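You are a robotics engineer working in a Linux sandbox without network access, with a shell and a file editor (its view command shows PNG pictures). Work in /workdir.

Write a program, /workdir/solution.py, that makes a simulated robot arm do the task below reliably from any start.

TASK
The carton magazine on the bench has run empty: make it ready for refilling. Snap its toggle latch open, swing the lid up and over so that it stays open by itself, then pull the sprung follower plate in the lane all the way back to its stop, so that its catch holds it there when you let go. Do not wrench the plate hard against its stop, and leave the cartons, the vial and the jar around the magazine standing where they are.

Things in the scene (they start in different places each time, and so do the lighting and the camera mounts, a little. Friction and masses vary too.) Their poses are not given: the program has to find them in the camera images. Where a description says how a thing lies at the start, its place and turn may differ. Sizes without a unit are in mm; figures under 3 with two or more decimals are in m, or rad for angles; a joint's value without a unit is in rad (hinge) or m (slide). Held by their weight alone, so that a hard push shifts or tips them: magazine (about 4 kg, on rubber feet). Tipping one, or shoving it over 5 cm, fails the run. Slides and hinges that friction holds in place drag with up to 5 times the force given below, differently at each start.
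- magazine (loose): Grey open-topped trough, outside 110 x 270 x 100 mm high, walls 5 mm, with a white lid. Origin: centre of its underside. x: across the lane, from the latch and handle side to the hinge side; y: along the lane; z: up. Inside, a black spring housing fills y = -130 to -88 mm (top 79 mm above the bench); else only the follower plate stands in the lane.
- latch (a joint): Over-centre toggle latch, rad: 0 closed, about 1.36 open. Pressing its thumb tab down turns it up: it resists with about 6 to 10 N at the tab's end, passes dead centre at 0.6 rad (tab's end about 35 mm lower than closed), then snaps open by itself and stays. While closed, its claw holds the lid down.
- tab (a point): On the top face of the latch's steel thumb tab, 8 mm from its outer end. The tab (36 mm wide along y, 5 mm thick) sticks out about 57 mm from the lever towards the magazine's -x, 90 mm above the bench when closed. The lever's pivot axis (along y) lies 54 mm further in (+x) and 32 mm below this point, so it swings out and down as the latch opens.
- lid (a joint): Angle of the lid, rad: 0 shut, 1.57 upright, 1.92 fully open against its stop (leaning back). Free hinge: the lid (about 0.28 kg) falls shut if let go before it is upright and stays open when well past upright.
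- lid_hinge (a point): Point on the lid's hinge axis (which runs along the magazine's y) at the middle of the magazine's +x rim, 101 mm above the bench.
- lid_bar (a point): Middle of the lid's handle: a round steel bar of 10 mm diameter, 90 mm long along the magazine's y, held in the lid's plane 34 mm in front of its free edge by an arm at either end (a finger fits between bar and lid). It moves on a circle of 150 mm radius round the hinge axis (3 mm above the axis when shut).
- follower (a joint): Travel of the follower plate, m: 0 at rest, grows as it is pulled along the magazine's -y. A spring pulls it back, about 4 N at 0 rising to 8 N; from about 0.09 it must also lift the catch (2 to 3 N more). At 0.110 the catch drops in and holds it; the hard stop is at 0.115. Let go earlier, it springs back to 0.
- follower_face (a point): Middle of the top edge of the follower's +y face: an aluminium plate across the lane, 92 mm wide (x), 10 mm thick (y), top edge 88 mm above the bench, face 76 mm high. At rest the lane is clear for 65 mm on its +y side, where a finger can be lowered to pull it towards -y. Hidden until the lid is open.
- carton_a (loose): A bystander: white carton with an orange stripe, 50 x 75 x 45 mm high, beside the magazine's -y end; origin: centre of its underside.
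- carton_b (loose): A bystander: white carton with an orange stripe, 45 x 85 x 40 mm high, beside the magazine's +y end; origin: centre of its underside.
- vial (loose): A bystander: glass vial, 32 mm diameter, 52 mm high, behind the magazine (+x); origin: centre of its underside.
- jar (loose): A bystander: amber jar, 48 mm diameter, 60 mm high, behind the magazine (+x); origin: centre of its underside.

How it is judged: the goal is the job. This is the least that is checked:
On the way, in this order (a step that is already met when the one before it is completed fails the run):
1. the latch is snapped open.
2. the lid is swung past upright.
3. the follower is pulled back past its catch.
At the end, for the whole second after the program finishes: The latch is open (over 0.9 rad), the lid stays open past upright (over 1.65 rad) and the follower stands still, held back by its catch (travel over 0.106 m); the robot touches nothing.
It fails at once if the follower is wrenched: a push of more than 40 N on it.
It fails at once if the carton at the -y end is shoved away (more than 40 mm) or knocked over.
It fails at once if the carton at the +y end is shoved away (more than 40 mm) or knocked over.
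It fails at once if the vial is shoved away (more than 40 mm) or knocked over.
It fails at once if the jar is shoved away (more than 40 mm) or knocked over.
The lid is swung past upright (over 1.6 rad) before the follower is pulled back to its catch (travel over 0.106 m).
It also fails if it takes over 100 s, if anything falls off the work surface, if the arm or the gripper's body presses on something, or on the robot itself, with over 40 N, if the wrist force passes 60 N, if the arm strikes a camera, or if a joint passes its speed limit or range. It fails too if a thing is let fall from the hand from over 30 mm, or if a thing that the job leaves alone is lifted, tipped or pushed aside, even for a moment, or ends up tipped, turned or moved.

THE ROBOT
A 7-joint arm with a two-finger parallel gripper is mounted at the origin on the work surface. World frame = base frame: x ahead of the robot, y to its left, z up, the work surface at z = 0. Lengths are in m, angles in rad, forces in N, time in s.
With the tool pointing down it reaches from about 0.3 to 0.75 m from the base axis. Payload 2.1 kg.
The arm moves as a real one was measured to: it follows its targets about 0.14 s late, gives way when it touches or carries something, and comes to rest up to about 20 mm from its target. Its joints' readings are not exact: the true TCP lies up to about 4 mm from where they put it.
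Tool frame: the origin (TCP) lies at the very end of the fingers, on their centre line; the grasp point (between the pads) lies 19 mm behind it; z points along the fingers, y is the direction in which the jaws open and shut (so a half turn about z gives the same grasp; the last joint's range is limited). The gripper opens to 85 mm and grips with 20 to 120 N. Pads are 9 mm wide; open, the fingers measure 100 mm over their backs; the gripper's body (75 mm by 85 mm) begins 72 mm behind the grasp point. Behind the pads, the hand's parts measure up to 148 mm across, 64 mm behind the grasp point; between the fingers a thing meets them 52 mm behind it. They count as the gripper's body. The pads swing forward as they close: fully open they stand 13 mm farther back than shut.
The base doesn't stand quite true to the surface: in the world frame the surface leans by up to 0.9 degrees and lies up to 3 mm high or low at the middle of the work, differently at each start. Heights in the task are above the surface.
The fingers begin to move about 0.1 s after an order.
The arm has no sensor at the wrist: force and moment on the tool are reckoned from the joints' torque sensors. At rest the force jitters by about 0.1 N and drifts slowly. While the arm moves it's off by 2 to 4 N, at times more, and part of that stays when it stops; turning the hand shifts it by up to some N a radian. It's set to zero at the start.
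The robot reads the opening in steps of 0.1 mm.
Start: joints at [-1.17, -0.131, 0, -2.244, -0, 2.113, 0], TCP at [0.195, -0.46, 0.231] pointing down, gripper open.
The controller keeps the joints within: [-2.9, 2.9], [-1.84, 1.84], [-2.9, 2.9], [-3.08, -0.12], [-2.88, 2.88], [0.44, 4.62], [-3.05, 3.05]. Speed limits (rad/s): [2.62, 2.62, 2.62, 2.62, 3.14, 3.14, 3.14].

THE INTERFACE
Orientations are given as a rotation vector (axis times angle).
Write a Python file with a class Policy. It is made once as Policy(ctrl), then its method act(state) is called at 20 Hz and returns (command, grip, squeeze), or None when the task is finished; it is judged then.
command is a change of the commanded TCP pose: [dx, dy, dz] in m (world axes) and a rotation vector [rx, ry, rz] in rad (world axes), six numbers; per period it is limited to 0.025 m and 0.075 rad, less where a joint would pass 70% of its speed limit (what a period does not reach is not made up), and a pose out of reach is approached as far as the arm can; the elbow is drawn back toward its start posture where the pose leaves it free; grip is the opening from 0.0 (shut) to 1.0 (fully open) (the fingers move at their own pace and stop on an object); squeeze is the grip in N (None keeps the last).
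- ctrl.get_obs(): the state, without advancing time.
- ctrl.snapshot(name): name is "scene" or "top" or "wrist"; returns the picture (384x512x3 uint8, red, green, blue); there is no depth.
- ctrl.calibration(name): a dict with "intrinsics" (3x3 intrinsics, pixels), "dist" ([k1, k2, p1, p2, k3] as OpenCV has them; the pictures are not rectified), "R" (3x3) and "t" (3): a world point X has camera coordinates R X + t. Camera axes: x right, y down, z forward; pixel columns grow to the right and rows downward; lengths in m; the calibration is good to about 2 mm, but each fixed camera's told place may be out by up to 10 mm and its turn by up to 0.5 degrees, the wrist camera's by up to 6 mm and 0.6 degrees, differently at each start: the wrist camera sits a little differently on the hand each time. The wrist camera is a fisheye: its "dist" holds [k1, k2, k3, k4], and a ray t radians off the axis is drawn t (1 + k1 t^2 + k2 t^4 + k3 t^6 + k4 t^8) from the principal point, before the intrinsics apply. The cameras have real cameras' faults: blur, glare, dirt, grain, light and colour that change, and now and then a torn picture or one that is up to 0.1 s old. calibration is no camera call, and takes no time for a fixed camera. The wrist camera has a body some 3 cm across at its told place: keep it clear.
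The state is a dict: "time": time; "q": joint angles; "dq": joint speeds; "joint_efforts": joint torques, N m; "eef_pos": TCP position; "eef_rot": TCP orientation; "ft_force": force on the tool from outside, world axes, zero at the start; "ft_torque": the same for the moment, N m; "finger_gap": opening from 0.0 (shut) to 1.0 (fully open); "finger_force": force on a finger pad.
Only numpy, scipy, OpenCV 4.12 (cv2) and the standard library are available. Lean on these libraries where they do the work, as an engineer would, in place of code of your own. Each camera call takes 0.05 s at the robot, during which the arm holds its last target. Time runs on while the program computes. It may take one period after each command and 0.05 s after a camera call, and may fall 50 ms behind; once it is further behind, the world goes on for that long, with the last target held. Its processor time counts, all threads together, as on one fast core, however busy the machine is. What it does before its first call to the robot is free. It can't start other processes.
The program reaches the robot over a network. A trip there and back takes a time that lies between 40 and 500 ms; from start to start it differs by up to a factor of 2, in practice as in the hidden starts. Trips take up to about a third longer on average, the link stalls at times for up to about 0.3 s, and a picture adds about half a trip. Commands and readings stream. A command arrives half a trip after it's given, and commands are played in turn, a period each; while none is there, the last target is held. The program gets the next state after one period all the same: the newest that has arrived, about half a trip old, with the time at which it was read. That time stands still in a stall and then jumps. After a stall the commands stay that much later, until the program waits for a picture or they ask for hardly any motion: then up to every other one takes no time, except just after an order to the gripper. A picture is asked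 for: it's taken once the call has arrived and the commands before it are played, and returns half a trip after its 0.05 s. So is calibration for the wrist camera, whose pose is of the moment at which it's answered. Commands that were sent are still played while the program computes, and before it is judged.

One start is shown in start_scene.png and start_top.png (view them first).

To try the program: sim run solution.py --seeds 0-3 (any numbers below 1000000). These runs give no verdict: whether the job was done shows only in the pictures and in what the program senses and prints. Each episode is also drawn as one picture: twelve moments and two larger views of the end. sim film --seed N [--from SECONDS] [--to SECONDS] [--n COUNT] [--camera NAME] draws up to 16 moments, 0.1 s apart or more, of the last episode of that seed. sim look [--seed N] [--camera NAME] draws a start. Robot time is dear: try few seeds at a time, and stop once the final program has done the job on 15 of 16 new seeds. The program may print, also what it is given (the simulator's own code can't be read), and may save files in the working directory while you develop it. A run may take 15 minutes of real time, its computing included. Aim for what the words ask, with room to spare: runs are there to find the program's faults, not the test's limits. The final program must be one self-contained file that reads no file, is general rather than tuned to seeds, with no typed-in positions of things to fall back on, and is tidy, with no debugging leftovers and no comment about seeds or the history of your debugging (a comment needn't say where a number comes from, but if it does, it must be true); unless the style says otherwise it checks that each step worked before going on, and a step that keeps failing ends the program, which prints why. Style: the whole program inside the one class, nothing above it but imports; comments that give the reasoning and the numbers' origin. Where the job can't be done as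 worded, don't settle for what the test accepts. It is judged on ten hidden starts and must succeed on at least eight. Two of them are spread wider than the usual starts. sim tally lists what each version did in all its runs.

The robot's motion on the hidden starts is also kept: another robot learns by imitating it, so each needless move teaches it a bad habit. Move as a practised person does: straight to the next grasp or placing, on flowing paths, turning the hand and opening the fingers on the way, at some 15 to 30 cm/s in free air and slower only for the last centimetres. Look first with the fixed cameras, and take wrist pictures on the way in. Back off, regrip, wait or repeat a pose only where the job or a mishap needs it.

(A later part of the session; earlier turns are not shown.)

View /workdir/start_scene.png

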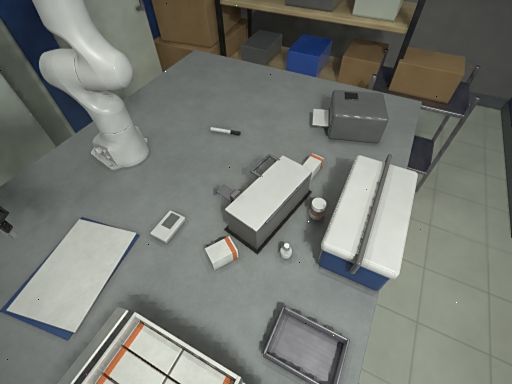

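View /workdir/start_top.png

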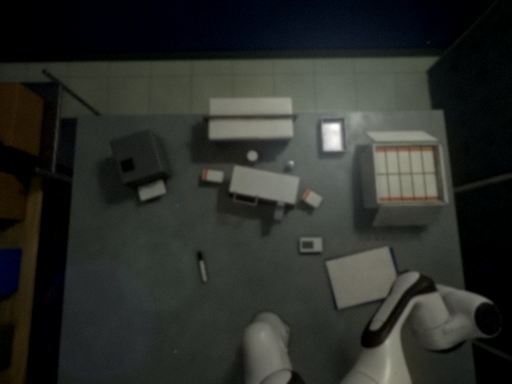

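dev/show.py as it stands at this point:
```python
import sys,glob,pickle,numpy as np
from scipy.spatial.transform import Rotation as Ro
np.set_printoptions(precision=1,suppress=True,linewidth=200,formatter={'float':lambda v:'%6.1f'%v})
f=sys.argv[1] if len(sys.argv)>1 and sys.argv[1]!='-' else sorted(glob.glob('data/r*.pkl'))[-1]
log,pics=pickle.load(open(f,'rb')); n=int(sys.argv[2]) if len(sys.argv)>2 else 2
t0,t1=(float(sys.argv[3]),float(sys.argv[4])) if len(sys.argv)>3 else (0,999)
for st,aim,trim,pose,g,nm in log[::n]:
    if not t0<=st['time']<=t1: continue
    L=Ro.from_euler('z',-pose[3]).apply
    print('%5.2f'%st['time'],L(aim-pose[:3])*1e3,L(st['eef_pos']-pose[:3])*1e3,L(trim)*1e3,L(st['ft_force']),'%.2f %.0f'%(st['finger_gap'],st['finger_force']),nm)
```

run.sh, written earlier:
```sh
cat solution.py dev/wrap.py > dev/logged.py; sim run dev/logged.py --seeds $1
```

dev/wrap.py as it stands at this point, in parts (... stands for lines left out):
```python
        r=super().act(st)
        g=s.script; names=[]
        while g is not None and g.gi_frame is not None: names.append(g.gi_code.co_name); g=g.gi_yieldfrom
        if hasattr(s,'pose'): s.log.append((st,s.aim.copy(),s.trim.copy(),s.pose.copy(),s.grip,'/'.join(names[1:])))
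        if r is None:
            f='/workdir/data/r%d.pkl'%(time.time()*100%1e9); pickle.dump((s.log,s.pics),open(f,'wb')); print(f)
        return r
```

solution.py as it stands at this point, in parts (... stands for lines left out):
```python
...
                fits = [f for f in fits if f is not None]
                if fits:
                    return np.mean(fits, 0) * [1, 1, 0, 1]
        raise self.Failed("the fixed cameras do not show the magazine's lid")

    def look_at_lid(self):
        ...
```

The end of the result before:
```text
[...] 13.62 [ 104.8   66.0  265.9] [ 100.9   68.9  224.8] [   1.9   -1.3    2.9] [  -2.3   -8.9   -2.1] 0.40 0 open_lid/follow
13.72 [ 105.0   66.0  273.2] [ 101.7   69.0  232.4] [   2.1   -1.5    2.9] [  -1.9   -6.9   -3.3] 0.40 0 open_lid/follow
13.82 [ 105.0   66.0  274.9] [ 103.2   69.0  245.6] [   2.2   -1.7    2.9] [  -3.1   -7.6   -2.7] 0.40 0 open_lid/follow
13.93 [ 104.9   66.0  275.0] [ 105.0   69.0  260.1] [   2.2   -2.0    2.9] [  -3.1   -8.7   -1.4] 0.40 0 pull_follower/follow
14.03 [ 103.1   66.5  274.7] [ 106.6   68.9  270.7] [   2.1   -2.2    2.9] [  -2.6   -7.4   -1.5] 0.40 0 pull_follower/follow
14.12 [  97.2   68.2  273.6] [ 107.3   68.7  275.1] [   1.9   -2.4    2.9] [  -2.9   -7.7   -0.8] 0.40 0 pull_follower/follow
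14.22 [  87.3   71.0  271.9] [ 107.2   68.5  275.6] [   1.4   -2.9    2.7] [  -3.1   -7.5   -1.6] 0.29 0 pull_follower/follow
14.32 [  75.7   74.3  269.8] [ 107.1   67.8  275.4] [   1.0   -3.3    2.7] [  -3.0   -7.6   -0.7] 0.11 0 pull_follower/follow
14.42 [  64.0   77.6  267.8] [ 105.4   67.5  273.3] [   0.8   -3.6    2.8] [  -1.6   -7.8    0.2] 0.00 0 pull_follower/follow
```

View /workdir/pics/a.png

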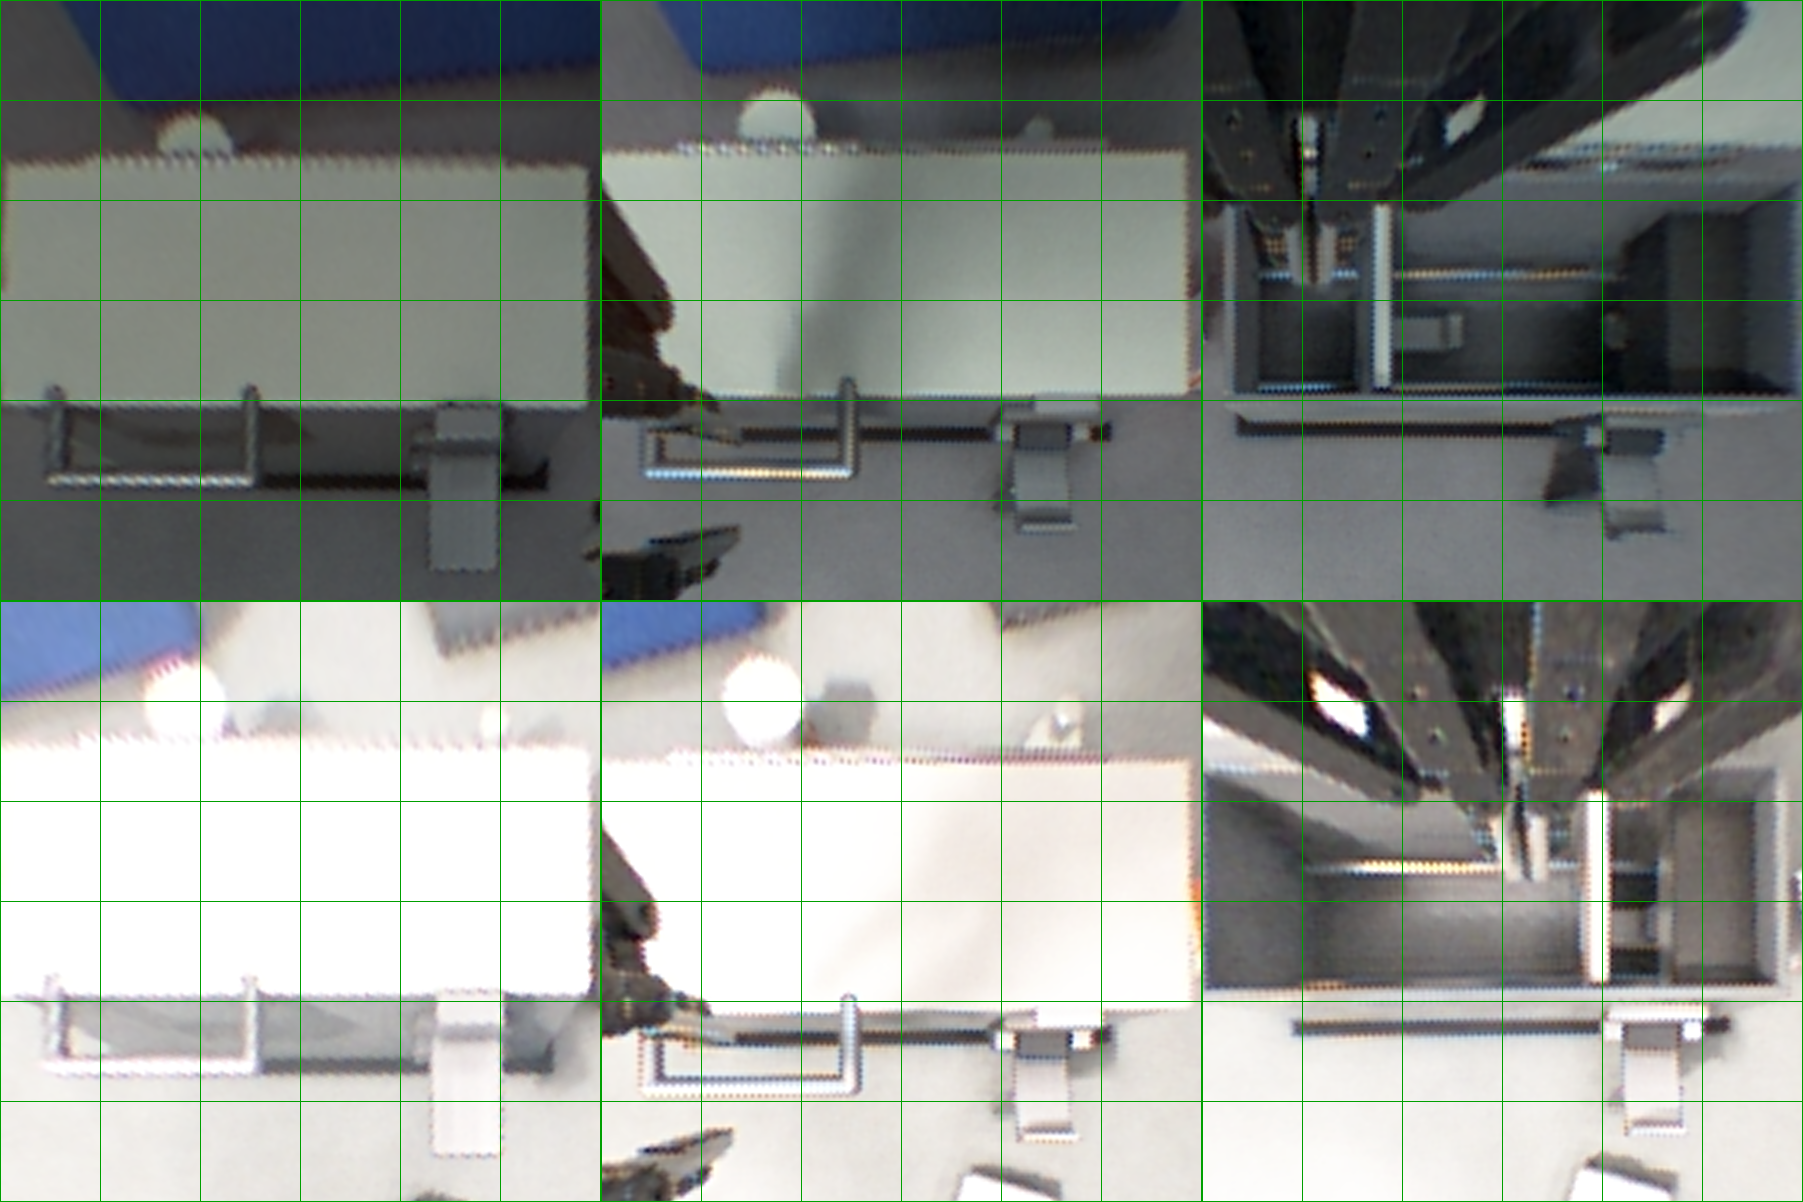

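```bash
cd /workdir; cat > solution.py <<'E'
from collections import deque

import cv2
import numpy as np
from scipy import ndimage
from scipy.optimize import least_squares
from scipy.spatial.transform import Rotation


class Policy:
    """Opens the carton magazine: presses the latch, swings the lid over, pulls the follower back.

    Everything is placed from the white lid's outline: roughly by the fixed cameras, then by a
    wrist picture on the way to the latch and another on the way to the handle. The hand points
    straight down throughout. Points are in the magazine's frame (m) unless called "world";
    a hand yaw of 0 has the jaws along the lane and the wrist camera on the latch side.
    The job is a generator that yields one command per period.
    """

    # Heights and the 150 mm radius are the task's. The lid's size and the places of tab and bar
    # in plan were measured in pictures rectified to their plane.
    LID_HALF = np.array([0.057, 0.136])
    LID_TOP = 0.107
    TAB = np.array([-0.123, -0.080, 0.090])
    BAR = np.array([-0.092, 0.066, 0.104])
    BAR_RADIUS = 0.150
    HINGE = BAR + [BAR_RADIUS, 0.0, -0.003]
    PLATE_TOP = 0.088
    FACE_AT_REST = 0.130 - 0.065           # the lane's inner end less the clear 65 mm
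    FACE_AT_STOP = FACE_AT_REST - 0.115
    FINGER = 0.0075                        # thickness: 100 mm over the backs, 85 mm between them

    DT = 0.05
    TRAVEL = 0.28                          # m/s in free air
    TURN = 1.4                             # rad/s, under the interface's 0.075 rad per period
    SQUEEZE = 20.0                         # the lightest grip, so that the bar can turn in the pads
    TRIES = 3

    class Failed(Exception):
        """The job cannot go on."""

    def __init__(self, ctrl):
        self.ctrl = ctrl
        self.grip = 1.0
        self.looks = {}                    # latest wrist measurement from each of the two look poses
        self.touched_height = None         # the bench's height as felt on the tab
        self.script = self.job()

    def act(self, state):
        self.state = state
        try:
            return next(self.script), self.grip, self.SQUEEZE
        except StopIteration:
            print("Done: latch open, lid open, follower held by its catch.")
        except self.Failed as why:
            print("Stopped:", why)
        return None

    # ------------------------------------------------------------------ the job

    def job(self):
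        self.start_at_rest()
        self.pose = self.rough = self.find_magazine()
        for step in (self.open_latch, self.open_lid, self.pull_follower):
            # A step returns None, or what went wrong once it has brought the hand clear.
            for _ in range(self.TRIES):
                fault = yield from step()
                if fault is None:
                    break
                print(f"{step.__name__}: {fault}")
            else:
                raise self.Failed(f"{step.__name__} failed {self.TRIES} times, lastly: {fault}")

    def open_latch(self):
        """Press the tab with shut fingers, and leave outwards, clear of the lever that snaps after it."""
        x, y, z = self.TAB
        self.grip = 0.0
        # Short of the tab, with the hand still turned about as it starts, it hides little of the lid.
        yield from self.follow(self.path(([x - 0.005, y - 0.065, 0.18], -1.1, self.TRAVEL), blend=15))
        yield from self.look("latch")

        # At yaw 0 the hand's narrow side faces the lever. The tab passes dead centre with the
        # fingertips near z = 55 mm; they aim 20 mm lower, as the arm gives about 1 mm per N.
        # They drift outwards as the tab does.
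        press = self.path(([x + 0.003, y, z + 0.03], -0.15, self.TRAVEL),
                          ([x + 0.003, y, z + 0.01], 0.0, 0.12),
                          ([x - 0.007, y, 0.034], 0.0, 0.07),
                          ([x - 0.050, y, 0.048], 0.0, 0.15),
                          ([x - 0.042, y + 0.02, 0.130], 0.4, self.TRAVEL),
                          self.over_bar())
        free, touch, through = [self.force()[2]], None, False
        for target in press:
            at, load = self.tcp(), self.force()[2] - np.median(free)
            if touch is None and at[2] > z + 0.012:
                free.append(self.force()[2])
                self.steer()
            elif touch is None and load > 3.5 and at[2] > z - 0.02:    # the tab resists with 6 N or more
                touch = at[2]
            if load > 22:
                yield from self.rise(0.16)
                return "the finger met something much harder than the tab"
            # The tab's end swings out to x = -139 mm: a finger this low and this far in is past
            # dead centre and has not slid off the end.
            through |= touch is not None and at[2] < 0.052 and at[0] > -0.143
            if through and at[2] > z:
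                self.grip = 0.35           # 30 mm, see open_lid
            yield self.step(target)
        if touch is None:
            return "the finger did not meet the tab"
        if not through:
            return "the tab did not go past dead centre"
        # The tab has sunk about 2 mm when the load is first read. A late reading can be far
        # lower, so the touch is only trusted near the height that was seen.
        self.touched_height = self.pose[2] + np.clip(touch + 0.002 - z, -0.005, 0.005)

    def over_bar(self):
        """The leg to the pose 4 cm over the handle, jaws across it and the camera over the lid's middle."""
        return self.BAR + [0.0, 0.0, 0.04], np.pi / 2, self.TRAVEL

    def open_lid(self):
        """Pinch the bar from above and carry it round its circle, letting it turn between the pads."""
        yield from self.look("bar")
        # Opened 30 mm, the inner finger comes down the middle of the gap between bar and lid.
        # The bar goes 21 mm deep, as it can roll up to 9 mm tipwards (5 mm radius x 1.87 rad).
        self.grip = 0.35
        depth = np.array([0.0, 0.0, 0.021])
        rest = self.force()
        for target in self.path((self.BAR + [0.0, 0.0, 0.015], np.pi / 2, 0.12),
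                                (self.BAR - depth, np.pi / 2, 0.09)):
            if self.force()[2] - rest[2] > 8:
                yield from self.follow(self.path(self.over_bar()))
                return "a finger landed on the handle or the lid"
            self.steer()
            yield self.step(target)
        rest = self.force()
        self.grip = 0.0
        yield from self.hold(0.3)          # the fingers start after 0.1 s and need 0.15 s more

        # The swing ends 0.05 rad short of the stop: up there some 10 N would tip the magazine.
        # It starts slowly, so that a lid that is held down is felt in time.
        hinge = self.HINGE - depth
        swing = self.path(*[(hinge + self.BAR_RADIUS * np.array([-np.cos(a), 0.0, np.sin(a)]), np.pi / 2,
                             np.interp(a, [0.1, 0.25, 1.65, 1.87], [0.08, 0.17, 0.17, 0.08]))
                            for a in np.linspace(0.02, 1.87, 38)])
        give = np.zeros(4)
        for i, target in enumerate(np.vstack([swing, [swing[-1]] * 3])):
            spoke, push = self.tcp() - hinge, self.force() - rest
            angle = np.arctan2(spoke[2], -spoke[0])
            if self.state["finger_gap"] < 0.04:                        # the bar reads 0.10
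                yield from self.let_go_and_return()
                return "the bar is not in the fingers"
            if np.linalg.norm(push) > 16:                              # a free swing takes under 9 N
                yield from self.follow(swing[:i + 1][::-1])
                yield from self.let_go_and_return()
                if angle < 0.15:
                    yield from self.open_latch()
                return f"the lid resisted at {angle:.2f} rad"
            # Yield to any force off the tangent: it comes from errors in the circle.
            tangent = np.array([np.sin(angle), 0.0, np.cos(angle)])
            give[:3] += self.turn().apply(push - tangent * (push @ tangent)) * 0.0015 * self.DT
            yield self.step(target + give)
        if not (yield from self.hold(1.0, until=lambda: self.tcp()[0] - hinge[0] > 0.025)):    # 1.74 rad
            yield from self.follow(swing[::-1])
            yield from self.let_go_and_return()
            return "the lid did not get well past upright"
        self.grip = 0.42                   # room for the bar to settle on to its stop
        yield from self.hold(0.2)

    def let_go_and_return(self):
        self.grip = 0.35
        yield from self.hold(0.3)
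        yield from self.rise(self.tcp()[2] + 0.06)
        yield from self.follow(self.path(self.over_bar()))

    def pull_follower(self):
        """Lower the shut fingers behind the plate, draw it to its stop, and ease off to try the catch."""
        # 5 mm off the lane's middle, away from the lid. The tips reach 14 mm below the plate's
        # edge: from about 20 mm up the fingers' backs thicken and would ride on it.
        x, z = -0.005, self.PLATE_TOP - 0.014
        entry = self.FACE_AT_REST + 0.032
        legs = [([x, entry, 0.14], 0.0, self.TRAVEL), ([x, entry, z], 0.0, 0.14)]
        at = self.tcp()
        if at[0] > self.HINGE[0]:          # still astride the bar, whose top is 248 mm high: lift off first
            legs = [([at[0] + 0.004, at[1], 0.282], np.pi / 2, 0.2), ([0.035, 0.085, 0.262], 0.9, self.TRAVEL)] + legs
        free = deque([self.force()[2]], maxlen=10)
        for target in self.path(*legs):
            if self.tcp()[2] > 0.258:
                self.grip = 0.0
            if self.tcp()[2] > 0.125:
                free.append(self.force()[2])
            elif self.force()[2] - np.median(free) > 10:
                yield from self.rise(0.16)
                return "the finger could not get into the lane"
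            yield self.step(target)
        self.grip = 0.0

        stop = self.FACE_AT_STOP + self.FINGER
        for firmness in (4.5, 8.0):
            spring = yield from self.draw_to_stop(x, z, stop, firmness)
            # If the catch holds, the spring's push (about 7 N) vanishes as the finger eases off.
            yield from self.follow(self.path(([x, stop + 0.02, z], 0.0, 0.15), blend=5))
            held = yield from self.hold(0.7, until=lambda: self.force()[1] < spring - 4.5)
            if held:
                break
        else:                              # bring the plate home rather than let it slam
            yield from self.follow(self.path(([x, entry, z], 0.0, 0.1)))
        yield from self.rise(0.16)
        if not held:
            return "the catch did not hold"
        yield from self.hold(0.15)
        if self.plate_seen_at_rest():
            return "the plate is back at rest"

    def draw_to_stop(self, x, z, stop, firmness):
        """Pull until the force stands `firmness` N over the spring's; return the spring's as read.

        The force reading carries an offset of some N, so the reference is the reading on the way,
        before the catch begins to lift. Along the lane the arm gives about 2 mm per N, so
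        creeping at 35 mm/s adds only some 5 N while the news travels, and the path's end,
        45 mm beyond the stop, keeps the push near 20 N even if the stop is never noticed.
        """
        readings = deque([self.force()[1]], maxlen=6)
        for target in self.path(([x, stop + 0.005, z], 0.0, 0.13), ([x, stop - 0.045, z], 0.0, 0.035)):
            to_go, push = self.tcp()[1] - stop, self.force()[1]
            if to_go > 0.027 or len(readings) == 1:
                readings.append(push)
            # Lifting the catch also raises the force, but that is over 10 mm before the stop.
            extra = push - np.median(readings)
            if extra > (firmness if to_go < 0.008 else 14) or push - readings[0] > 25:
                break
            yield self.step(target)
        return np.median(readings)

    # ------------------------------------------------------------------ frames

    def turn(self):
        """Rotation from the magazine's axes to the world's; self.pose is its (x, y, z, yaw)."""
        return Rotation.from_euler("z", self.pose[3])

    def world(self, points):
        return np.asarray(points) @ self.turn().as_matrix().T + self.pose[:3]

    def tcp(self):
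        return self.turn().apply(self.state["eef_pos"] - self.pose[:3], inverse=True)

    def force(self):
        return self.turn().apply(self.state["ft_force"], inverse=True)

    # ------------------------------------------------------------------ motion

    def start_at_rest(self):
        """Commands are changes, so their sum is kept; the camera's seat on the hand is noted too."""
        self.sent_pos = np.array(self.state["eef_pos"])
        self.sent_rot = Rotation.from_rotvec(self.state["eef_rot"])
        ahead = self.sent_rot.apply([1.0, 0.0, 0.0])
        self.target = np.r_[self.sent_pos, np.arctan2(ahead[1], ahead[0])]
        self.trail = deque([self.target[:3]] * 13, maxlen=13)
        self.trim, self.steered_at = np.zeros(3), 0.0
        cal = self.ctrl.calibration("wrist")
        self.seat = dict(cal, R=cal["R"] @ self.sent_rot.as_matrix(), t=cal["t"] + cal["R"] @ self.sent_pos)

    def path(self, *legs, blend=9):
        """World targets (x, y, z, yaw), one per period, along legs of (point, hand yaw, speed).

        Averaging over `blend` periods rounds the corners and eases the start and the end.
        """
        knots, times = [self.target], [0.0]
        for point, yaw, speed in legs:
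            knots.append(np.r_[self.world(point), self.pose[3] + yaw])
            change = knots[-1] - knots[-2]
            times.append(times[-1] + max(np.linalg.norm(change[:3]) / speed, abs(change[3]) / self.TURN, 1e-3))
        ticks = np.arange(2 - blend, np.ceil(times[-1] / self.DT) + blend) * self.DT
        window = np.hanning(blend + 2)[1:-1]
        return np.column_stack([np.convolve(np.interp(ticks, times, values), window / window.sum(), "valid")
                                for values in np.transpose(knots)])

    def step(self, target):
        """The command that takes the commanded pose to `target`, kept inside the interface's limits."""
        self.target = target
        self.trail.append(target[:3])
        move = target[:3] + self.trim - self.sent_pos
        spin = (Rotation.from_euler("xz", [np.pi, target[3]]) * self.sent_rot.inv()).as_rotvec()
        move *= 0.024 / max(np.linalg.norm(move), 0.024)
        spin *= 0.074 / max(np.linalg.norm(spin), 0.074)
        self.sent_pos = self.sent_pos + move
        self.sent_rot = Rotation.from_rotvec(spin) * self.sent_rot
        return np.r_[move, spin]

    def steer(self):
        """Trim away the arm's sideways error (friction leaves it up to about 8 mm off); free air only.

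        The reading is late by an unknown time, so it is compared with the nearest point of the
        path as it was sent 0.15 to 0.6 s ago. A reading that was used before is skipped.
        """
        if self.state["time"] <= self.steered_at:
            return
        self.steered_at = self.state["time"]
        past = np.array(self.trail)[:-3] - self.state["eef_pos"]
        starts, legs = past[:-1], np.diff(past, axis=0)
        shares = np.clip(-(starts * legs).sum(1) / ((legs * legs).sum(1) + 1e-12), 0, 1)
        gaps = starts + shares[:, None] * legs
        gap = gaps[np.linalg.norm(gaps, axis=1).argmin()]
        self.trim[:2] = np.clip(self.trim[:2] + 2.2 * self.DT * gap[:2], -0.012, 0.012)

    def follow(self, path):
        for target in path:
            yield self.step(target)

    def hold(self, seconds, until=lambda: False):
        """Keep the target for a while; return True as soon as `until` is met."""
        for _ in range(round(seconds / self.DT)):
            if until():
                return True
            yield self.step(self.target)
        return until()

    def rise(self, height):
        x, y, _ = self.turn().apply(self.target[:3] - self.pose[:3], inverse=True)
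        yield from self.follow(self.path(([x, y, height], self.target[3] - self.pose[3], 0.2)))

    # ------------------------------------------------------------------ vision

    def picture(self, name):
        """A grey picture and the calibration that goes with it."""
        grey = cv2.cvtColor(self.ctrl.snapshot(name), cv2.COLOR_RGB2GRAY).astype(np.float32)
        if name != "wrist":
            return grey, self.ctrl.calibration(name)
        # The state that arrives with the picture is nearer its moment than a calibration call would be.
        state = self.ctrl.get_obs()
        to_camera = self.seat["R"] @ Rotation.from_rotvec(state["eef_rot"]).as_matrix().T
        return grey, dict(self.seat, R=to_camera, t=self.seat["t"] - to_camera @ state["eef_pos"])

    @staticmethod
    def project(cal, points):
        rays = points.reshape(1, -1, 3) @ cal["R"].T + cal["t"]
        lens = cv2.fisheye if len(cal["dist"]) == 4 else cv2
        pixels = lens.projectPoints(rays, np.zeros(3), np.zeros(3), cal["intrinsics"], cal["dist"])[0]
        return pixels.reshape(points.shape[:-1] + (2,)).astype(np.float32)

    def sample(self, view, points):
        """The picture's brightness at a 2-D array of world points."""
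        grey, cal = view
        return cv2.remap(grey, self.project(cal, points), None, cv2.INTER_LINEAR, borderMode=cv2.BORDER_REPLICATE)

    def find_magazine(self):
        """Search both fixed cameras for the lid within the arm's reach, its latch side towards the robot."""
        cell = 0.004                       # about one pixel of the top camera
        x, y = np.meshgrid(np.arange(0.1, 1.0, cell), np.arange(-0.55, 0.55, cell), indexing="ij")
        plane = np.dstack([x, y, np.full_like(x, self.LID_TOP)])
        in_reach = (np.hypot(x, y) > 0.3) & (np.hypot(x, y) < 0.8)
        yaws = np.radians(np.arange(-60, 61, 3))
        for _ in range(self.TRIES):
            plans = [self.sample(self.picture(name), plane) for name in ("top", "scene")]
            scores = [np.array(list(self.outline_scores(plan, yaws, cell))) for plan in plans]
            # Each camera's calibration can shift the lid by some 16 mm, hence the slack of 4 cells.
            both = np.mean([ndimage.maximum_filter(score, (3, 9, 9)) for score in scores], 0) * in_reach
            k, i, j = np.unravel_index(both.argmax(), both.shape)
            if both[k, i, j] < 0.5:        # the lid scores about 0.9, other things up to 0.4
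                continue
            near = np.s_[max(k - 1, 0):k + 2, max(i - 4, 0):i + 5, max(j - 4, 0):j + 5]
            found = []
            for score in scores:
                a, b, c = np.unravel_index(score[near].argmax(), score[near].shape)
                if score[near].max() >= 0.5:
                    found.append([x[near[1:]][b, c], y[near[1:]][b, c], 0.0, yaws[near[0]][a]])
            return np.mean(found, 0)
        raise self.Failed("the fixed cameras do not show the magazine's lid")

    def outline_scores(self, plan, yaws, cell):
        """Per yaw, how well a bright lid-sized rectangle fits at each cell of a plan view (1 at best).

        Edges are taken in log brightness and saturated, so lighting matters little; the weakest
        side counts for half, so that larger white things do not score.
        """
        gx, gy = np.gradient(cv2.GaussianBlur(np.log(plan + 12), (0, 0), 1.0))
        for yaw in yaws:
            c, s = float(np.cos(yaw)), float(np.sin(yaw))
            half_axes = np.array([[c, s], [-s, c]]) * self.LID_HALF[:, None] / cell
            sides = []
            for slope, across, along in zip((gx * c + gy * s, gy * c - gx * s), half_axes, half_axes[::-1]):
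                edge = np.tanh(slope / 0.04)
                line = sum(np.roll(edge, np.rint(t * along).astype(int), (0, 1)) for t in np.linspace(-0.9, 0.9, 9)) / 9
                sides += [sign * np.roll(line, np.rint(sign * across).astype(int), (0, 1)) for sign in (1, -1)]
            yield (np.mean(sides, 0) + np.min(sides, 0)) / 2

    def look(self, where):
        """Measure the lid with the wrist camera and renew the magazine's pose."""
        yield from self.hold(0.15)         # the arm is that late
        for _ in range(self.TRIES):
            seen = self.fit_lid(self.picture("wrist"))
            if seen is not None:
                self.looks[where] = seen
                break
        else:
            print(f"No clear wrist picture near the {where}; going by the other pictures.")
        # A wrist look is about twice as good as the fixed cameras. Between the two looks the
        # hand turns nearly half round, so the error in the camera's seat cancels in their mean.
        self.pose = np.average([self.rough, *self.looks.values()], 0, [1] + [3] * len(self.looks))
        if self.touched_height is not None:
            self.pose[2] = self.touched_height

    def fit_lid(self, view):
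        """Fit (x, y, z, yaw) to the lid's edges in a wrist picture; None if they do not bear it out."""
        hx, hy = self.LID_HALF
        rim = [(s * hx, t * hy, self.LID_TOP, s, 0, 0) for s in (1, -1) for t in np.linspace(-0.95, 0.95, 30)]
        rim += [(t * hx, s * hy, self.LID_TOP, 0, s, 0) for s in (1, -1) for t in np.linspace(-0.9, 0.9, 15)]
        points, normals = np.hsplit(np.array(rim), 2)
        cal = view[1]
        eye = -cal["R"].T @ cal["t"]
        # In the picture the hand fills a wedge below the fingertips, which are near pixel (260, 208).
        u, v = self.project(cal, self.world(points + 0.008 * normals)).T
        visible = v < 203 + 0.35 * np.abs(u - 260)
        points, normals = points[visible], normals[visible]

        def misses(pose, rays):
            hits = eye + rays * (pose[2] + self.LID_TOP - eye[2]) / rays[:, 2:]
            hits = Rotation.from_euler("z", -pose[3]).apply(hits - pose[:3])
            return np.r_[((hits - points) * normals).sum(1), 0.2 * pose[2]]    # the bench is near z = 0

        pose = self.pose
        for reach in (0.020, 0.006):       # first as far as the fixed cameras may err, then closely
            lines = points[:, None] + normals[:, None] * np.arange(-reach, reach, 0.00025)[:, None]
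            lines = lines @ Rotation.from_euler("z", pose[3]).as_matrix().T + pose[:3]
            slopes = ndimage.gaussian_filter1d(self.sample(view, lines), 4, axis=1, order=1)
            edges = lines[np.arange(len(lines)), slopes.argmin(1)]             # steepest fall from white
            fit = least_squares(misses, pose, loss="cauchy", f_scale=0.0015, args=(edges - eye,))
            pose = fit.x
        good = np.abs(fit.fun[:-1]) < 0.003
        on_sides = [good[normals[:, 0] == s].sum() for s in (1, -1, 0)]        # hinge side, latch side, ends
        return pose if good.mean() > 0.6 and min(on_sides) >= 8 and abs(pose[2]) < 0.02 else None

    def plate_seen_at_rest(self):
        """Whether the plate's top, a bright strip across the dark lane, shows at rest and not at the catch."""
        y, x = np.meshgrid(np.arange(-0.085, 0.095, 0.001), np.arange(-0.035, 0.0, 0.002))
        lane = self.world(np.dstack([x, y, np.full_like(x, self.PLATE_TOP)]))
        profile = np.median(np.log(self.sample(self.picture("wrist"), lane) + 12), 0)
        strip = ndimage.white_tophat(ndimage.uniform_filter1d(profile, 5), 25)
        at_rest, at_catch = (strip[np.abs(y[0] - (face - 0.005)) < 0.012].max()
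                             for face in (self.FACE_AT_REST, self.FACE_AT_STOP + 0.005))
        return at_rest > max(at_catch, 0.2)
E
python - <<'E'
s=open('/workdir/dev/wrap.py').read()
s=s.replace("s.aim.copy()","s.target[:3].copy()").replace("pickle.dump((s.log,s.pics),open(f,'wb')); print(f)","pickle.dump((s.log,s.pics),open(f,'wb')); print(f); np.set_printoptions(precision=1,suppress=True); print(s.rough*1e3,{k:v*1e3 for k,v in s.looks.items()},s.touched_height)")
open('/workdir/dev/wrap.py','w').write(s)
E
sh dev/run.sh 2; python dev/show.py - 2 2.8 30 | cut -c1-150
```

```text
seed 2: ran (19.65 s, 0.24 s of it while the program computed)
  peaks (forces smoothed over 0.04 s; joint_speed as a share of its limit): {'wrist_N': 13.74, 'joint_speed': 0.47}
  printed:
    Done: latch open, lid open, follower held by its catch.
    /workdir/data/r921705597.pkl
    [ 550.   -38.     0.  -183.3] {'latch': array([ 551.1,  -45. ,    0.8, -197. ]), 'bar': array([ 547.3,  -41.6,   -7.5, -179.7])} 0.001236530368000492
seed 2 drawn, picture: /workdir/pics/film_12_2.png
1 run
 2.83 [-128.1 -145.1  180.0] [-141.2 -178.1  183.3] [   0.0    0.0    0.0] [  -1.0   -0.7   -0.4] 0.00 0 open_latch/follow
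 2.93 [-128.0 -145.0  180.0] [-135.8 -161.1  182.5] [   0.0    0.0    0.0] [  -0.0   -0.5   -1.1] 0.00 0 open_latch/follow
 3.04 [-128.0 -145.0  180.0] [-132.9 -151.2  182.4] [   0.0    0.0    0.0] [  -0.3   -1.8   -0.1] 0.00 0 open_latch/look/hold
 3.14 [-128.3 -141.2  179.3] [-131.9 -143.6  181.8] [   0.2   -0.1    0.0] [   0.6   -1.0   -0.3] 0.00 0 open_latch
 3.56 [-128.1 -139.8  177.9] [-131.4 -143.2  181.4] [   0.7   -0.4    0.0] [   1.0   -1.6    0.8] 0.00 0 open_latch
 3.66 [-127.5 -135.3  173.5] [-131.3 -143.0  181.2] [   1.1   -0.6    0.0] [   1.0   -1.7    1.0] 0.00 0 open_latch
 3.73 [-126.4 -127.5  166.0] [-131.2 -142.8  181.1] [   1.6   -0.5    0.0] [   0.8   -1.7    0.9] 0.00 0 open_latch
 3.85 [-125.2 -118.5  157.3] [-130.7 -141.7  181.0] [   2.2   -0.4    0.0] [   0.1   -1.5    1.8] 0.00 0 open_latch
 3.93 [-124.0 -109.3  148.4] [-129.6 -139.1  180.0] [   2.5   -0.6    0.0] [  -0.3   -1.7    1.1] 0.00 0 open_latch
 4.05 [-122.7 -100.2  139.6] [-127.5 -132.0  175.6] [   2.6   -1.2    0.0] [   0.9   -2.2    1.2] 0.00 0 open_latch
 4.14 [-121.5  -91.4  130.6] [-126.0 -124.3  169.3] [   2.5   -1.8    0.0] [   0.1   -2.2    1.1] 0.00 0 open_latch
 4.25 [-120.6  -84.5  121.0] [-124.4 -114.2  159.7] [   2.4   -2.6    0.0] [   1.3   -0.9    0.5] 0.00 0 open_latch
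 4.33 [-120.2  -80.9  110.6] [-123.4 -107.1  152.5] [   2.2   -3.2    0.0] [   1.4   -0.8    0.1] 0.00 0 open_latch
 4.44 [-120.5  -80.0  100.7] [-121.9  -96.7  141.3] [   2.1   -3.8    0.0] [   0.4    0.1    1.3] 0.00 0 open_latch
 4.55 [-121.2  -80.0   92.5] [-120.7  -88.4  131.2] [   1.9   -4.3    0.0] [   0.4   -0.2    1.4] 0.00 0 open_latch
 4.65 [-122.2  -80.0   85.3] [-119.9  -83.0  121.7] [   1.7   -4.7    0.0] [   0.1   -0.9    1.1] 0.00 0 open_latch
 4.75 [-123.3  -80.0   78.4] [-119.7  -80.6  111.8] [   1.6   -4.8    0.0] [  -0.2    0.9    0.3] 0.00 0 open_latch
 4.85 [-124.3  -80.0   71.5] [-120.3  -80.6  102.0] [   1.6   -4.8    0.0] [   0.5    0.4    1.1] 0.00 0 open_latch
 4.96 [-125.4  -80.0   64.6] [-121.2  -81.7   92.5] [   1.6   -4.8    0.0] [  -0.1    0.2    0.7] 0.00 0 open_latch
 5.06 [-126.4  -80.0   57.6] [-123.7  -82.3   85.7] [   1.6   -4.8    0.0] [  -4.1    1.0    8.4] -0.00 4 open_latch
 5.15 [-127.5  -80.0   50.7] [-125.4  -82.3   82.8] [   1.6   -4.8    0.0] [  -3.3    0.6    8.7] -0.00 4 open_latch
 5.25 [-128.7  -80.0   44.0] [-127.0  -82.3   79.3] [   1.6   -4.8    0.0] [  -3.9    0.8    7.7] -0.00 4 open_latch
 5.35 [-132.2  -80.0   39.2] [-129.1  -82.4   73.6] [   1.6   -4.8    0.0] [  -4.6    1.0    7.0] -0.00 3 open_latch
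 5.46 [-140.3  -80.0   38.4] [-131.1  -82.4   65.2] [   1.6   -4.8    0.0] [  -2.5    0.7    3.3] -0.00 2 open_latch
 5.55 [-152.4  -79.9   41.8] [-131.8  -82.4   56.9] [   1.6   -4.8    0.0] [  -1.1    0.6    2.3] -0.00 1 open_latch
 5.64 [-163.6  -78.7   50.3] [-131.7  -82.5   48.8] [   1.6   -4.8    0.0] [   0.1    1.2    1.4] 0.00 0 open_latch
 5.73 [-169.0  -75.3   66.8] [-134.6  -82.7   41.3] [   1.6   -4.8    0.0] [   0.6   -0.4   -0.2] 0.00 0 open_latch
 5.86 [-168.6  -69.5   90.4] [-142.3  -83.1   35.3] [   1.6   -4.8    0.0] [   1.4    0.3    0.1] 0.00 0 open_latch
 5.95 [-165.1  -61.5  113.0] [-149.2  -83.0   34.3] [   1.6   -4.8    0.0] [   1.5    0.8   -1.5] 0.00 0 open_latch
 6.05 [-159.3  -50.5  127.0] [-154.7  -82.5   39.8] [   1.6   -4.8    0.0] [  -0.6    0.2   -2.3] 0.00 0 open_latch
 6.15 [-151.5  -36.7  132.4] [-158.2  -80.4   54.6] [   1.6   -4.8    0.0] [   0.5    0.6   -2.7] 0.00 0 open_latch
 6.25 [-142.8  -21.7  134.3] [-158.5  -75.8   77.5] [   1.6   -4.8    0.0] [  -0.1   -0.3   -1.8] 0.00 0 open_latch
 6.35 [-134.1   -6.6  135.9] [-156.0  -67.8  102.6] [   1.6   -4.8    0.0] [  -0.9   -1.2   -0.6] 0.00 0 open_latch
 6.44 [-125.3    8.4  137.6] [-152.0  -57.0  121.0] [   1.6   -4.8    0.0] [  -1.2   -1.2    0.7] 0.00 0 open_latch
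 6.56 [-116.6   23.5  139.3] [-145.6  -39.7  133.4] [   1.6   -4.8    0.0] [  -1.0   -0.6   -0.5] 0.00 0 open_latch
 6.65 [-107.9   38.5  140.9] [-140.8  -25.3  137.3] [   1.6   -4.8    0.0] [  -1.1    0.1   -0.0] 0.08 0 open_latch
 6.75 [-100.0   52.2  142.5] [-134.9   -9.8  139.6] [   1.6   -4.8    0.0] [  -1.1   -0.1    0.2] 0.26 0 open_latch
 6.84 [ -94.5   61.6  143.5] [-128.3    4.1  140.9] [   1.6   -4.8    0.0] [  -1.3   -0.3   -0.6] 0.35 0 open_latch
 6.95 [ -92.3   65.4  143.9] [-119.2   20.4  142.0] [   1.6   -4.8    0.0] [  -2.0    0.2    0.7] 0.35 0 open_latch
 7.04 [ -92.0   66.0  144.0] [-111.3   33.9  142.8] [   1.6   -4.8    0.0] [  -1.9    0.8   -0.4] 0.35 0 open_latch
 7.15 [ -92.0   66.0  144.0] [-102.7   48.0  143.4] [   1.6   -4.8    0.0] [  -1.4    0.3    0.3] 0.35 0 open_lid/look/hold
 7.23 [ -90.0   66.1  143.3] [ -95.8   56.2  142.6] [   1.6   -4.8    0.0] [  -2.4   -0.5   -0.3] 0.35 0 open_lid
 7.66 [ -90.2   66.1  141.4] [ -90.1   61.8  140.5] [   1.1   -4.7    0.0] [  -2.5    0.2   -0.3] 0.35 0 open_lid
 7.76 [ -90.6   66.1  135.5] [ -90.1   61.6  140.5] [   0.7   -4.5    0.0] [  -2.4    0.2   -0.4] 0.35 0 open_lid
 7.87 [ -91.3   66.0  125.8] [ -90.1   61.7  140.5] [   0.4   -4.1    0.0] [  -2.3    0.3   -0.5] 0.35 0 open_lid
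 7.96 [ -91.8   66.0  115.4] [ -90.2   61.9  140.5] [   0.4   -3.2    0.0] [  -2.3   -0.1    0.0] 0.35 0 open_lid
 8.07 [ -92.0   66.0  105.9] [ -90.9   62.3  139.1] [   0.4   -2.3    0.0] [  -2.0    0.9    1.8] 0.35 0 open_lid
 8.17 [ -92.0   66.0   96.9] [ -92.2   62.6  135.4] [   0.7   -1.5    0.0] [  -1.2   -0.0    1.0] 0.35 0 open_lid
 8.27 [ -92.0   66.0   89.2] [ -92.8   63.5  128.0] [   1.1   -0.9    0.0] [  -2.3   -0.5    1.2] 0.35 0 open_lid
 8.37 [ -92.0   66.0   84.6] [ -93.4   64.5  117.8] [   1.4   -0.5    0.0] [  -1.8    0.6    1.5] 0.35 0 open_lid
 8.47 [ -92.0   66.0   83.1] [ -93.9   65.5  106.1] [   1.8   -0.3    0.0] [  -1.3    0.4    1.7] 0.35 0 open_lid
 8.57 [ -92.0   66.0   83.0] [ -93.8   66.4   96.4] [   2.2   -0.4    0.0] [  -1.7    0.1   -0.1] 0.35 0 open_lid
 8.66 [ -92.0   66.0   83.0] [ -93.5   66.9   90.0] [   2.2   -0.4    0.0] [  -1.2    0.7    0.8] 0.35 0 open_lid/hold
 8.76 [ -92.0   66.0   83.0] [ -93.3   67.2   84.6] [   2.2   -0.4    0.0] [  -1.3   -0.0   -0.3] 0.35 0 open_lid/hold
 8.87 [ -92.0   66.0   83.0] [ -93.3   67.2   82.1] [   2.2   -0.4    0.0] [  -0.8    0.7    1.3] 0.35 0 open_lid/hold
 8.97 [ -91.9   66.1   83.4] [ -93.2   67.2   81.9] [   2.2   -0.4    0.0] [  -0.6    0.9    0.6] 0.27 0 open_lid
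 9.07 [ -92.1   66.2   86.0] [ -94.5   67.1   81.5] [   2.2   -0.4    0.0] [  -6.3    0.8   10.1] 0.10 24 open_lid
 9.17 [ -92.1   66.2   92.2] [ -94.5   67.1   81.8] [   2.2   -0.4    0.0] [  -4.8   -0.1    5.1] 0.10 22 open_lid
 9.27 [ -91.2   66.2  102.4] [ -94.5   67.1   81.8] [   2.2   -0.4    0.0] [  -4.8    0.0    5.1] 0.10 22 open_lid
 9.38 [ -88.9   66.2  115.8] [ -94.4   67.1   81.8] [   2.2   -0.4    0.0] [  -4.8    0.1    4.5] 0.10 22 open_lid
 9.47 [ -84.5   66.1  131.0] [ -94.4   67.1   82.0] [   2.2   -0.4    0.0] [  -3.6    0.1   -0.1] 0.10 21 open_lid
 9.57 [ -78.3   66.1  146.4] [ -94.4   67.1   83.1] [   2.2   -0.4    0.0] [  -4.3   -0.2   -1.9] 0.10 21 open_lid
 9.62 [ -70.3   66.2  161.1] [ -94.3   67.1   85.0] [   2.2   -0.4    0.0] [  -4.4    0.8   -2.6] 0.10 21 open_lid
 9.77 [ -60.9   66.2  174.8] [ -93.4   67.0   98.9] [   2.2   -0.4    0.0] [  -6.3    0.1   -4.1] 0.10 21 open_lid
 9.87 [ -50.0   66.2  187.4] [ -91.1   67.0  112.9] [   2.2   -0.4    0.0] [  -5.6    0.3   -3.1] 0.10 21 open_lid
 9.97 [ -37.7   66.2  198.5] [ -87.0   66.9  127.9] [   2.2   -0.4    0.0] [  -5.1   -0.6   -2.6] 0.10 21 open_lid
10.07 [ -24.2   66.2  208.3] [ -82.0   67.0  141.2] [   2.2   -0.4    0.0] [  -6.3    0.5   -2.9] 0.10 21 open_lid
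10.17 [  -9.7   66.2  216.4] [ -74.6   67.0  156.3] [   2.2   -0.4    0.0] [  -6.8    0.0   -1.5] 0.10 20 open_lid
10.27 [   5.8   66.3  222.7] [ -65.0   67.2  171.7] [   2.2   -0.4    0.0] [  -4.3    1.1   -3.5] 0.10 20 open_lid
10.37 [  22.4   66.2  226.8] [ -52.0   67.3  187.6] [   2.2   -0.4    0.0] [  -2.3   -0.5   -4.6] 0.10 20 open_lid
10.46 [  39.4   66.4  229.0] [ -39.3   67.6  199.6] [   2.2   -0.4    0.0] [  -3.4    1.3   -3.8] 0.10 20 open_lid
10.57 [  55.9   66.4  229.4] [ -25.6   67.9  210.0] [   2.2   -0.4    0.0] [  -4.2   -0.1   -2.5] 0.10 20 open_lid
10.67 [  70.7   66.5  228.6] [ -12.6   68.2  218.0] [   2.2   -0.4    0.0] [  -5.3    1.4    0.7] 0.10 20 open_lid
10.76 [  82.8   66.5  227.0] [   0.9   68.4  224.5] [   2.2   -0.4    0.0] [  -5.8   -0.9    1.7] 0.10 20 open_lid
10.87 [  91.1   66.4  225.5] [  18.5   68.8  230.8] [   2.2   -0.4    0.0] [  -5.8    0.2    2.0] 0.10 19 open_lid
10.97 [  95.4   66.4  224.9] [  35.6   69.2  234.4] [   2.2   -0.4    0.0] [  -4.7    0.4    4.0] 0.10 20 open_lid
11.07 [  96.7   66.4  225.0] [  52.6   69.6  235.2] [   2.2   -0.4    0.0] [  -3.8    0.4    3.7] 0.10 20 open_lid
11.17 [  96.8   66.4  225.5] [  68.3   70.0  234.3] [   2.2   -0.4    0.0] [  -3.3    0.5    4.6] 0.10 20 open_lid
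11.26 [  96.8   66.5  226.1] [  80.3   70.3  232.5] [   2.2   -0.4    0.0] [  -2.1    0.8    5.1] 0.10 20 open_lid
11.38 [  96.9   66.4  226.4] [  91.0   70.5  230.1] [   2.2   -0.4    0.0] [  -2.6   -0.4    5.2] 0.10 21 open_lid/hold
11.47 [  96.9   66.4  226.4] [  95.5   70.7  228.9] [   2.2   -0.4    0.0] [  -2.5   -0.6    3.5] 0.10 20 open_lid/hold
11.57 [  96.9   66.4  226.6] [  97.3   70.7  228.4] [   2.2   -0.4    0.0] [  -2.9   -0.1    3.1] 0.10 21 pull_follower
11.68 [  97.2   66.6  229.6] [  97.2   70.7  228.4] [   2.2   -0.4    0.0] [  -2.3   -0.1    1.9] 0.10 20 pull_follower
11.77 [  97.9   67.4  239.6] [  97.1   70.7  228.1] [   2.2   -0.4    0.0] [  -2.2    0.5    0.3] 0.17 0 pull_follower
11.87 [  98.8   68.8  255.7] [  96.8   70.6  226.3] [   2.2   -0.4    0.0] [  -1.7    0.8    0.8] 0.34 0 pull_follower
11.97 [  97.0   70.6  270.2] [  96.5   70.6  224.6] [   2.2   -0.4    0.0] [  -1.2    0.6    1.0] 0.42 0 pull_follower
12.07 [  89.7   73.0  276.2] [  96.4   70.6  225.1] [   2.2   -0.4    0.0] [  -0.8    0.0   -0.7] 0.42 0 pull_follower
12.17 [  77.6   75.8  274.8] [  96.8   70.7  230.0] [   2.2   -0.4    0.0] [  -1.4    0.6   -2.2] 0.42 0 pull_follower
12.27 [  63.9   78.8  270.7] [  98.3   71.1  241.2] [   2.2   -0.4    0.0] [  -1.6    0.0   -2.1] 0.42 0 pull_follower
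12.37 [  50.4   81.7  265.9] [ 100.1   71.7  255.1] [   2.2   -0.4    0.0] [  -1.5    1.4   -0.5] 0.42 0 pull_follower
12.47 [  38.7   84.4  257.5] [  99.3   72.9  265.6] [   2.2   -0.4    0.0] [  -1.1    0.0   -1.2] 0.42 0 pull_follower
12.56 [  29.9   86.6  243.6] [  95.2   76.1  270.3] [   2.2   -0.4    0.0] [  -0.1    0.2    0.3] 0.42 0 pull_follower
12.66 [  23.1   88.6  225.7] [  84.7   80.7  269.5] [   2.2   -0.4    0.0] [   1.6   -0.2    1.0] 0.42 0 pull_follower
12.78 [  16.9   90.4  206.7] [  69.5   86.3  264.1] [   2.2   -0.4    0.0] [  -0.2    2.0    1.0] 0.41 0 pull_follower
12.88 [  10.7   92.3  187.8] [  57.1   90.3  256.6] [   2.2   -0.4    0.0] [  -0.7    1.8    0.8] 0.25 0 pull_follower
12.97 [   4.5   94.2  168.8] [  47.0   92.6  246.3] [   2.2   -0.4    0.0] [  -1.0    1.1    1.5] 0.09 0 pull_follower
13.07 [  -0.8   95.7  150.6] [  37.8   93.8  230.5] [   2.2   -0.4    0.0] [  -0.1    1.1    1.7] 0.00 0 pull_follower
13.17 [  -3.9   96.7  134.1] [  30.1   94.5  210.9] [   2.2   -0.4    0.0] [  -0.5    0.7    2.0] 0.00 0 pull_follower
13.27 [  -4.9   97.0  119.3] [  22.4   95.0  190.4] [   2.2   -0.4    0.0] [  -0.1    0.7    0.9] 0.00 0 pull_follower
13.37 [  -5.0   97.0  105.2] [  14.1   95.7  171.3] [   2.2   -0.4    0.0] [  -0.0    0.3    0.9] 0.00 0 pull_follower
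13.47 [  -5.0   97.0   91.7] [   6.2   96.6  154.2] [   2.2   -0.4    0.0] [  -0.3    0.8    0.1] 0.00 0 pull_follower
13.56 [  -5.0   97.0   81.0] [   0.3   97.3  140.0] [   2.2   -0.4    0.0] [   0.2    1.0    0.0] 0.00 0 pull_follower
13.67 [  -5.0   97.0   75.5] [  -3.9   97.3  124.6] [   2.2   -0.4    0.0] [   0.7    0.5    0.5] 0.00 0 pull_follower
13.77 [  -5.0   97.0   74.1] [  -5.2   96.4  111.1] [   2.2   -0.4    0.0] [   0.9    0.5    0.5] 0.00 0 pull_follower
13.87 [  -5.0   96.9   74.0] [  -5.4   95.8   97.8] [   2.2   -0.4    0.0] [  -0.3    0.7    0.7] 0.00 0 pull_follower/draw_to_stop
13.97 [  -5.0   94.9   74.0] [  -5.3   95.4   85.7] [   2.2   -0.4    0.0] [  -0.7    1.3   -0.2] 0.00 0 pull_follower/draw_to_stop
14.06 [  -5.0   88.4   74.0] [  -5.1   95.2   77.1] [   2.2   -0.4    0.0] [   0.5    0.7   -0.1] 0.00 0 pull_follower/draw_to_stop
14.17 [  -5.0   77.4   74.0] [  -5.0   95.1   71.6] [   2.2   -0.4    0.0] [   1.6    0.6    0.7] 0.00 0 pull_follower/draw_to_stop
14.27 [  -5.0   64.5   74.0] [  -5.0   95.1   70.7] [   2.2   -0.4    0.0] [   0.6    1.0    0.8] 0.00 0 pull_follower/draw_to_stop
14.36 [  -5.0   51.5   74.0] [  -4.7   94.9   70.8] [   2.2   -0.4    0.0] [   0.2    1.3    0.6] 0.00 0 pull_follower/draw_to_stop
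14.46 [  -5.0   38.5   74.0] [  -4.0   92.5   70.8] [   2.2   -0.4    0.0] [   0.0    2.1   -0.6] 0.00 0 pull_follower/draw_to_stop
14.57 [  -5.0   25.5   74.0] [  -2.3   84.9   70.5] [   2.2   -0.4    0.0] [  -0.7    3.2    0.8] 0.00 0 pull_follower/draw_to_stop
14.67 [  -5.0   12.5   74.0] [  -0.4   73.0   69.4] [   2.2   -0.4    0.0] [  -0.4    1.9   -0.4] 0.00 0 pull_follower/draw_to_stop
14.76 [  -5.0   -0.5   74.0] [   0.3   63.2   68.9] [   2.2   -0.4    0.0] [  -2.9    7.5    1.5] -0.00 3 pull_follower/draw_to_stop
14.87 [  -5.0  -13.5   74.0] [   0.4   53.3   68.8] [   2.2   -0.4    0.0] [  -1.3    7.3    2.1] -0.00 3 pull_follower/draw_to_stop
14.97 [  -5.0  -25.7   74.0] [   0.6   42.9   68.7] [   2.2   -0.4    0.0] [  -1.1    9.1    1.8] -0.00 3 pull_follower/draw_to_stop
15.07 [  -5.0  -35.2   74.0] [   0.8   31.0   68.5] [   2.2   -0.4    0.0] [  -2.0    9.9    0.5] -0.00 3 pull_follower/draw_to_stop
15.18 [  -5.0  -41.2   74.0] [   1.1   17.4   68.4] [   2.2   -0.4    0.0] [  -1.5    7.6    1.1] -0.00 3 pull_follower/draw_to_stop
15.28 [  -5.0  -45.0   74.0] [   1.4    4.9   68.3] [   2.2   -0.4    0.0] [  -0.7    8.6   -0.6] -0.00 4 pull_follower/draw_to_stop
15.38 [  -5.0  -48.5   74.0] [   1.6   -6.9   68.1] [   2.2   -0.4    0.0] [  -0.1    9.3    1.0] -0.00 4 pull_follower/draw_to_stop
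15.47 [  -5.0  -52.0   74.0] [   1.8  -16.1   68.0] [   2.2   -0.4    0.0] [  -0.7    9.0    1.8] -0.00 4 pull_follower/draw_to_stop
15.57 [  -5.0  -55.5   74.0] [   1.9  -22.4   68.0] [   2.2   -0.4    0.0] [  -1.1   10.5    0.7] -0.00 5 pull_follower/draw_to_stop
15.66 [  -5.0  -59.0   74.0] [   2.0  -25.2   67.9] [   2.2   -0.4    0.0] [  -0.4   11.1   -0.3] -0.00 5 pull_follower/draw_to_stop
15.77 [  -5.0  -62.5   74.0] [   2.0  -28.0   67.9] [   2.2   -0.4    0.0] [  -0.3   10.5    0.1] -0.00 4 pull_follower/draw_to_stop
15.88 [  -5.0  -66.0   74.0] [   2.1  -31.8   67.9] [   2.2   -0.4    0.0] [  -0.3   10.9    0.5] -0.00 4 pull_follower/draw_to_stop
15.97 [  -5.0  -69.5   74.0] [   2.2  -35.2   67.8] [   2.2   -0.4    0.0] [  -0.1    9.9    1.2] -0.00 4 pull_follower/draw_to_stop
16.06 [  -5.0  -73.0   74.0] [   2.3  -38.7   67.8] [   2.2   -0.4    0.0] [  -0.6    9.9    0.9] -0.00 4 pull_follower/draw_to_stop
16.18 [  -5.0  -74.2   74.0] [   2.4  -42.9   67.8] [   2.2   -0.4    0.0] [   0.9   15.1   -0.0] -0.00 7 pull_follower/follow
16.27 [  -5.0  -66.7   74.0] [   2.4  -43.0   67.8] [   2.2   -0.4    0.0] [   1.2   12.8   -0.2] -0.00 6 pull_follower/follow
16.38 [  -5.0  -52.3   74.0] [   2.4  -43.1   67.8] [   2.2   -0.4    0.0] [   0.9   14.4   -0.1] -0.00 6 pull_follower/follow
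16.48 [  -5.0  -37.3   74.0] [   2.4  -43.1   67.8] [   2.2   -0.4    0.0] [   1.1   15.6   -0.1] -0.00 7 pull_follower/follow
16.57 [  -5.0  -25.6   74.0] [   2.4  -42.9   67.8] [   2.2   -0.4    0.0] [   0.9   13.5    0.1] -0.00 6 pull_follower/follow
16.67 [  -5.0  -22.5   74.0] [   2.3  -42.4   67.8] [   2.2   -0.4    0.0] [   1.0    8.5   -0.1] -0.00 4 pull_follower/follow
16.77 [  -5.0  -22.5   74.0] [   2.2  -39.0   67.9] [   2.2   -0.4    0.0] [  -0.3    5.1    0.6] -0.00 3 pull_follower/hold
16.79 [  -5.0  -22.5   75.1] [   2.2  -37.2   67.9] [   2.2   -0.4    0.0] [   0.1    4.0   -0.1] -0.00 2 pull_follower/rise/follow
16.94 [  -5.0  -22.5   81.3] [   1.6  -29.2   67.7] [   2.2   -0.4    0.0] [  -0.2   -1.3    0.1] 0.00 0 pull_follower/rise/follow
17.07 [  -5.0  -22.5   95.1] [   1.2  -23.7   67.7] [   2.2   -0.4    0.0] [   0.2   -0.4   -0.7] 0.00 0 pull_follower/rise/follow
17.17 [  -5.0  -22.5  114.0] [   1.1  -21.8   67.7] [   2.2   -0.4    0.0] [  -0.6   -0.4   -0.8] 0.00 0 pull_follower/rise/follow
17.27 [  -5.0  -22.5  133.5] [   1.1  -21.7   67.7] [   2.2   -0.4    0.0] [  -0.4   -0.5   -0.9] 0.00 0 pull_follower/rise/follow
17.37 [  -5.0  -22.5  149.1] [   1.4  -21.7   68.4] [   2.2   -0.4    0.0] [  -0.8   -0.1   -1.2] 0.00 0 pull_follower/rise/follow
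17.47 [  -5.0  -22.5  157.6] [   3.0  -21.7   72.5] [   2.2   -0.4    0.0] [   0.5    0.3   -3.3] 0.00 0 pull_follower/rise/follow
17.57 [  -5.0  -22.5  159.9] [   3.0  -21.5   82.3] [   2.2   -0.4    0.0] [  -0.5    0.6   -2.7] 0.00 0 pull_follower/rise/follow
17.67 [  -5.0  -22.5  160.0] [   2.6  -21.2   99.2] [   2.2   -0.4    0.0] [  -0.6    0.6   -2.4] 0.00 0 pull_follower/hold
17.75 [  -5.0  -22.5  160.0] [   2.6  -20.8  116.8] [   2.2   -0.4    0.0] [   0.4    1.1   -2.3] 0.00 0 pull_follower/hold
```

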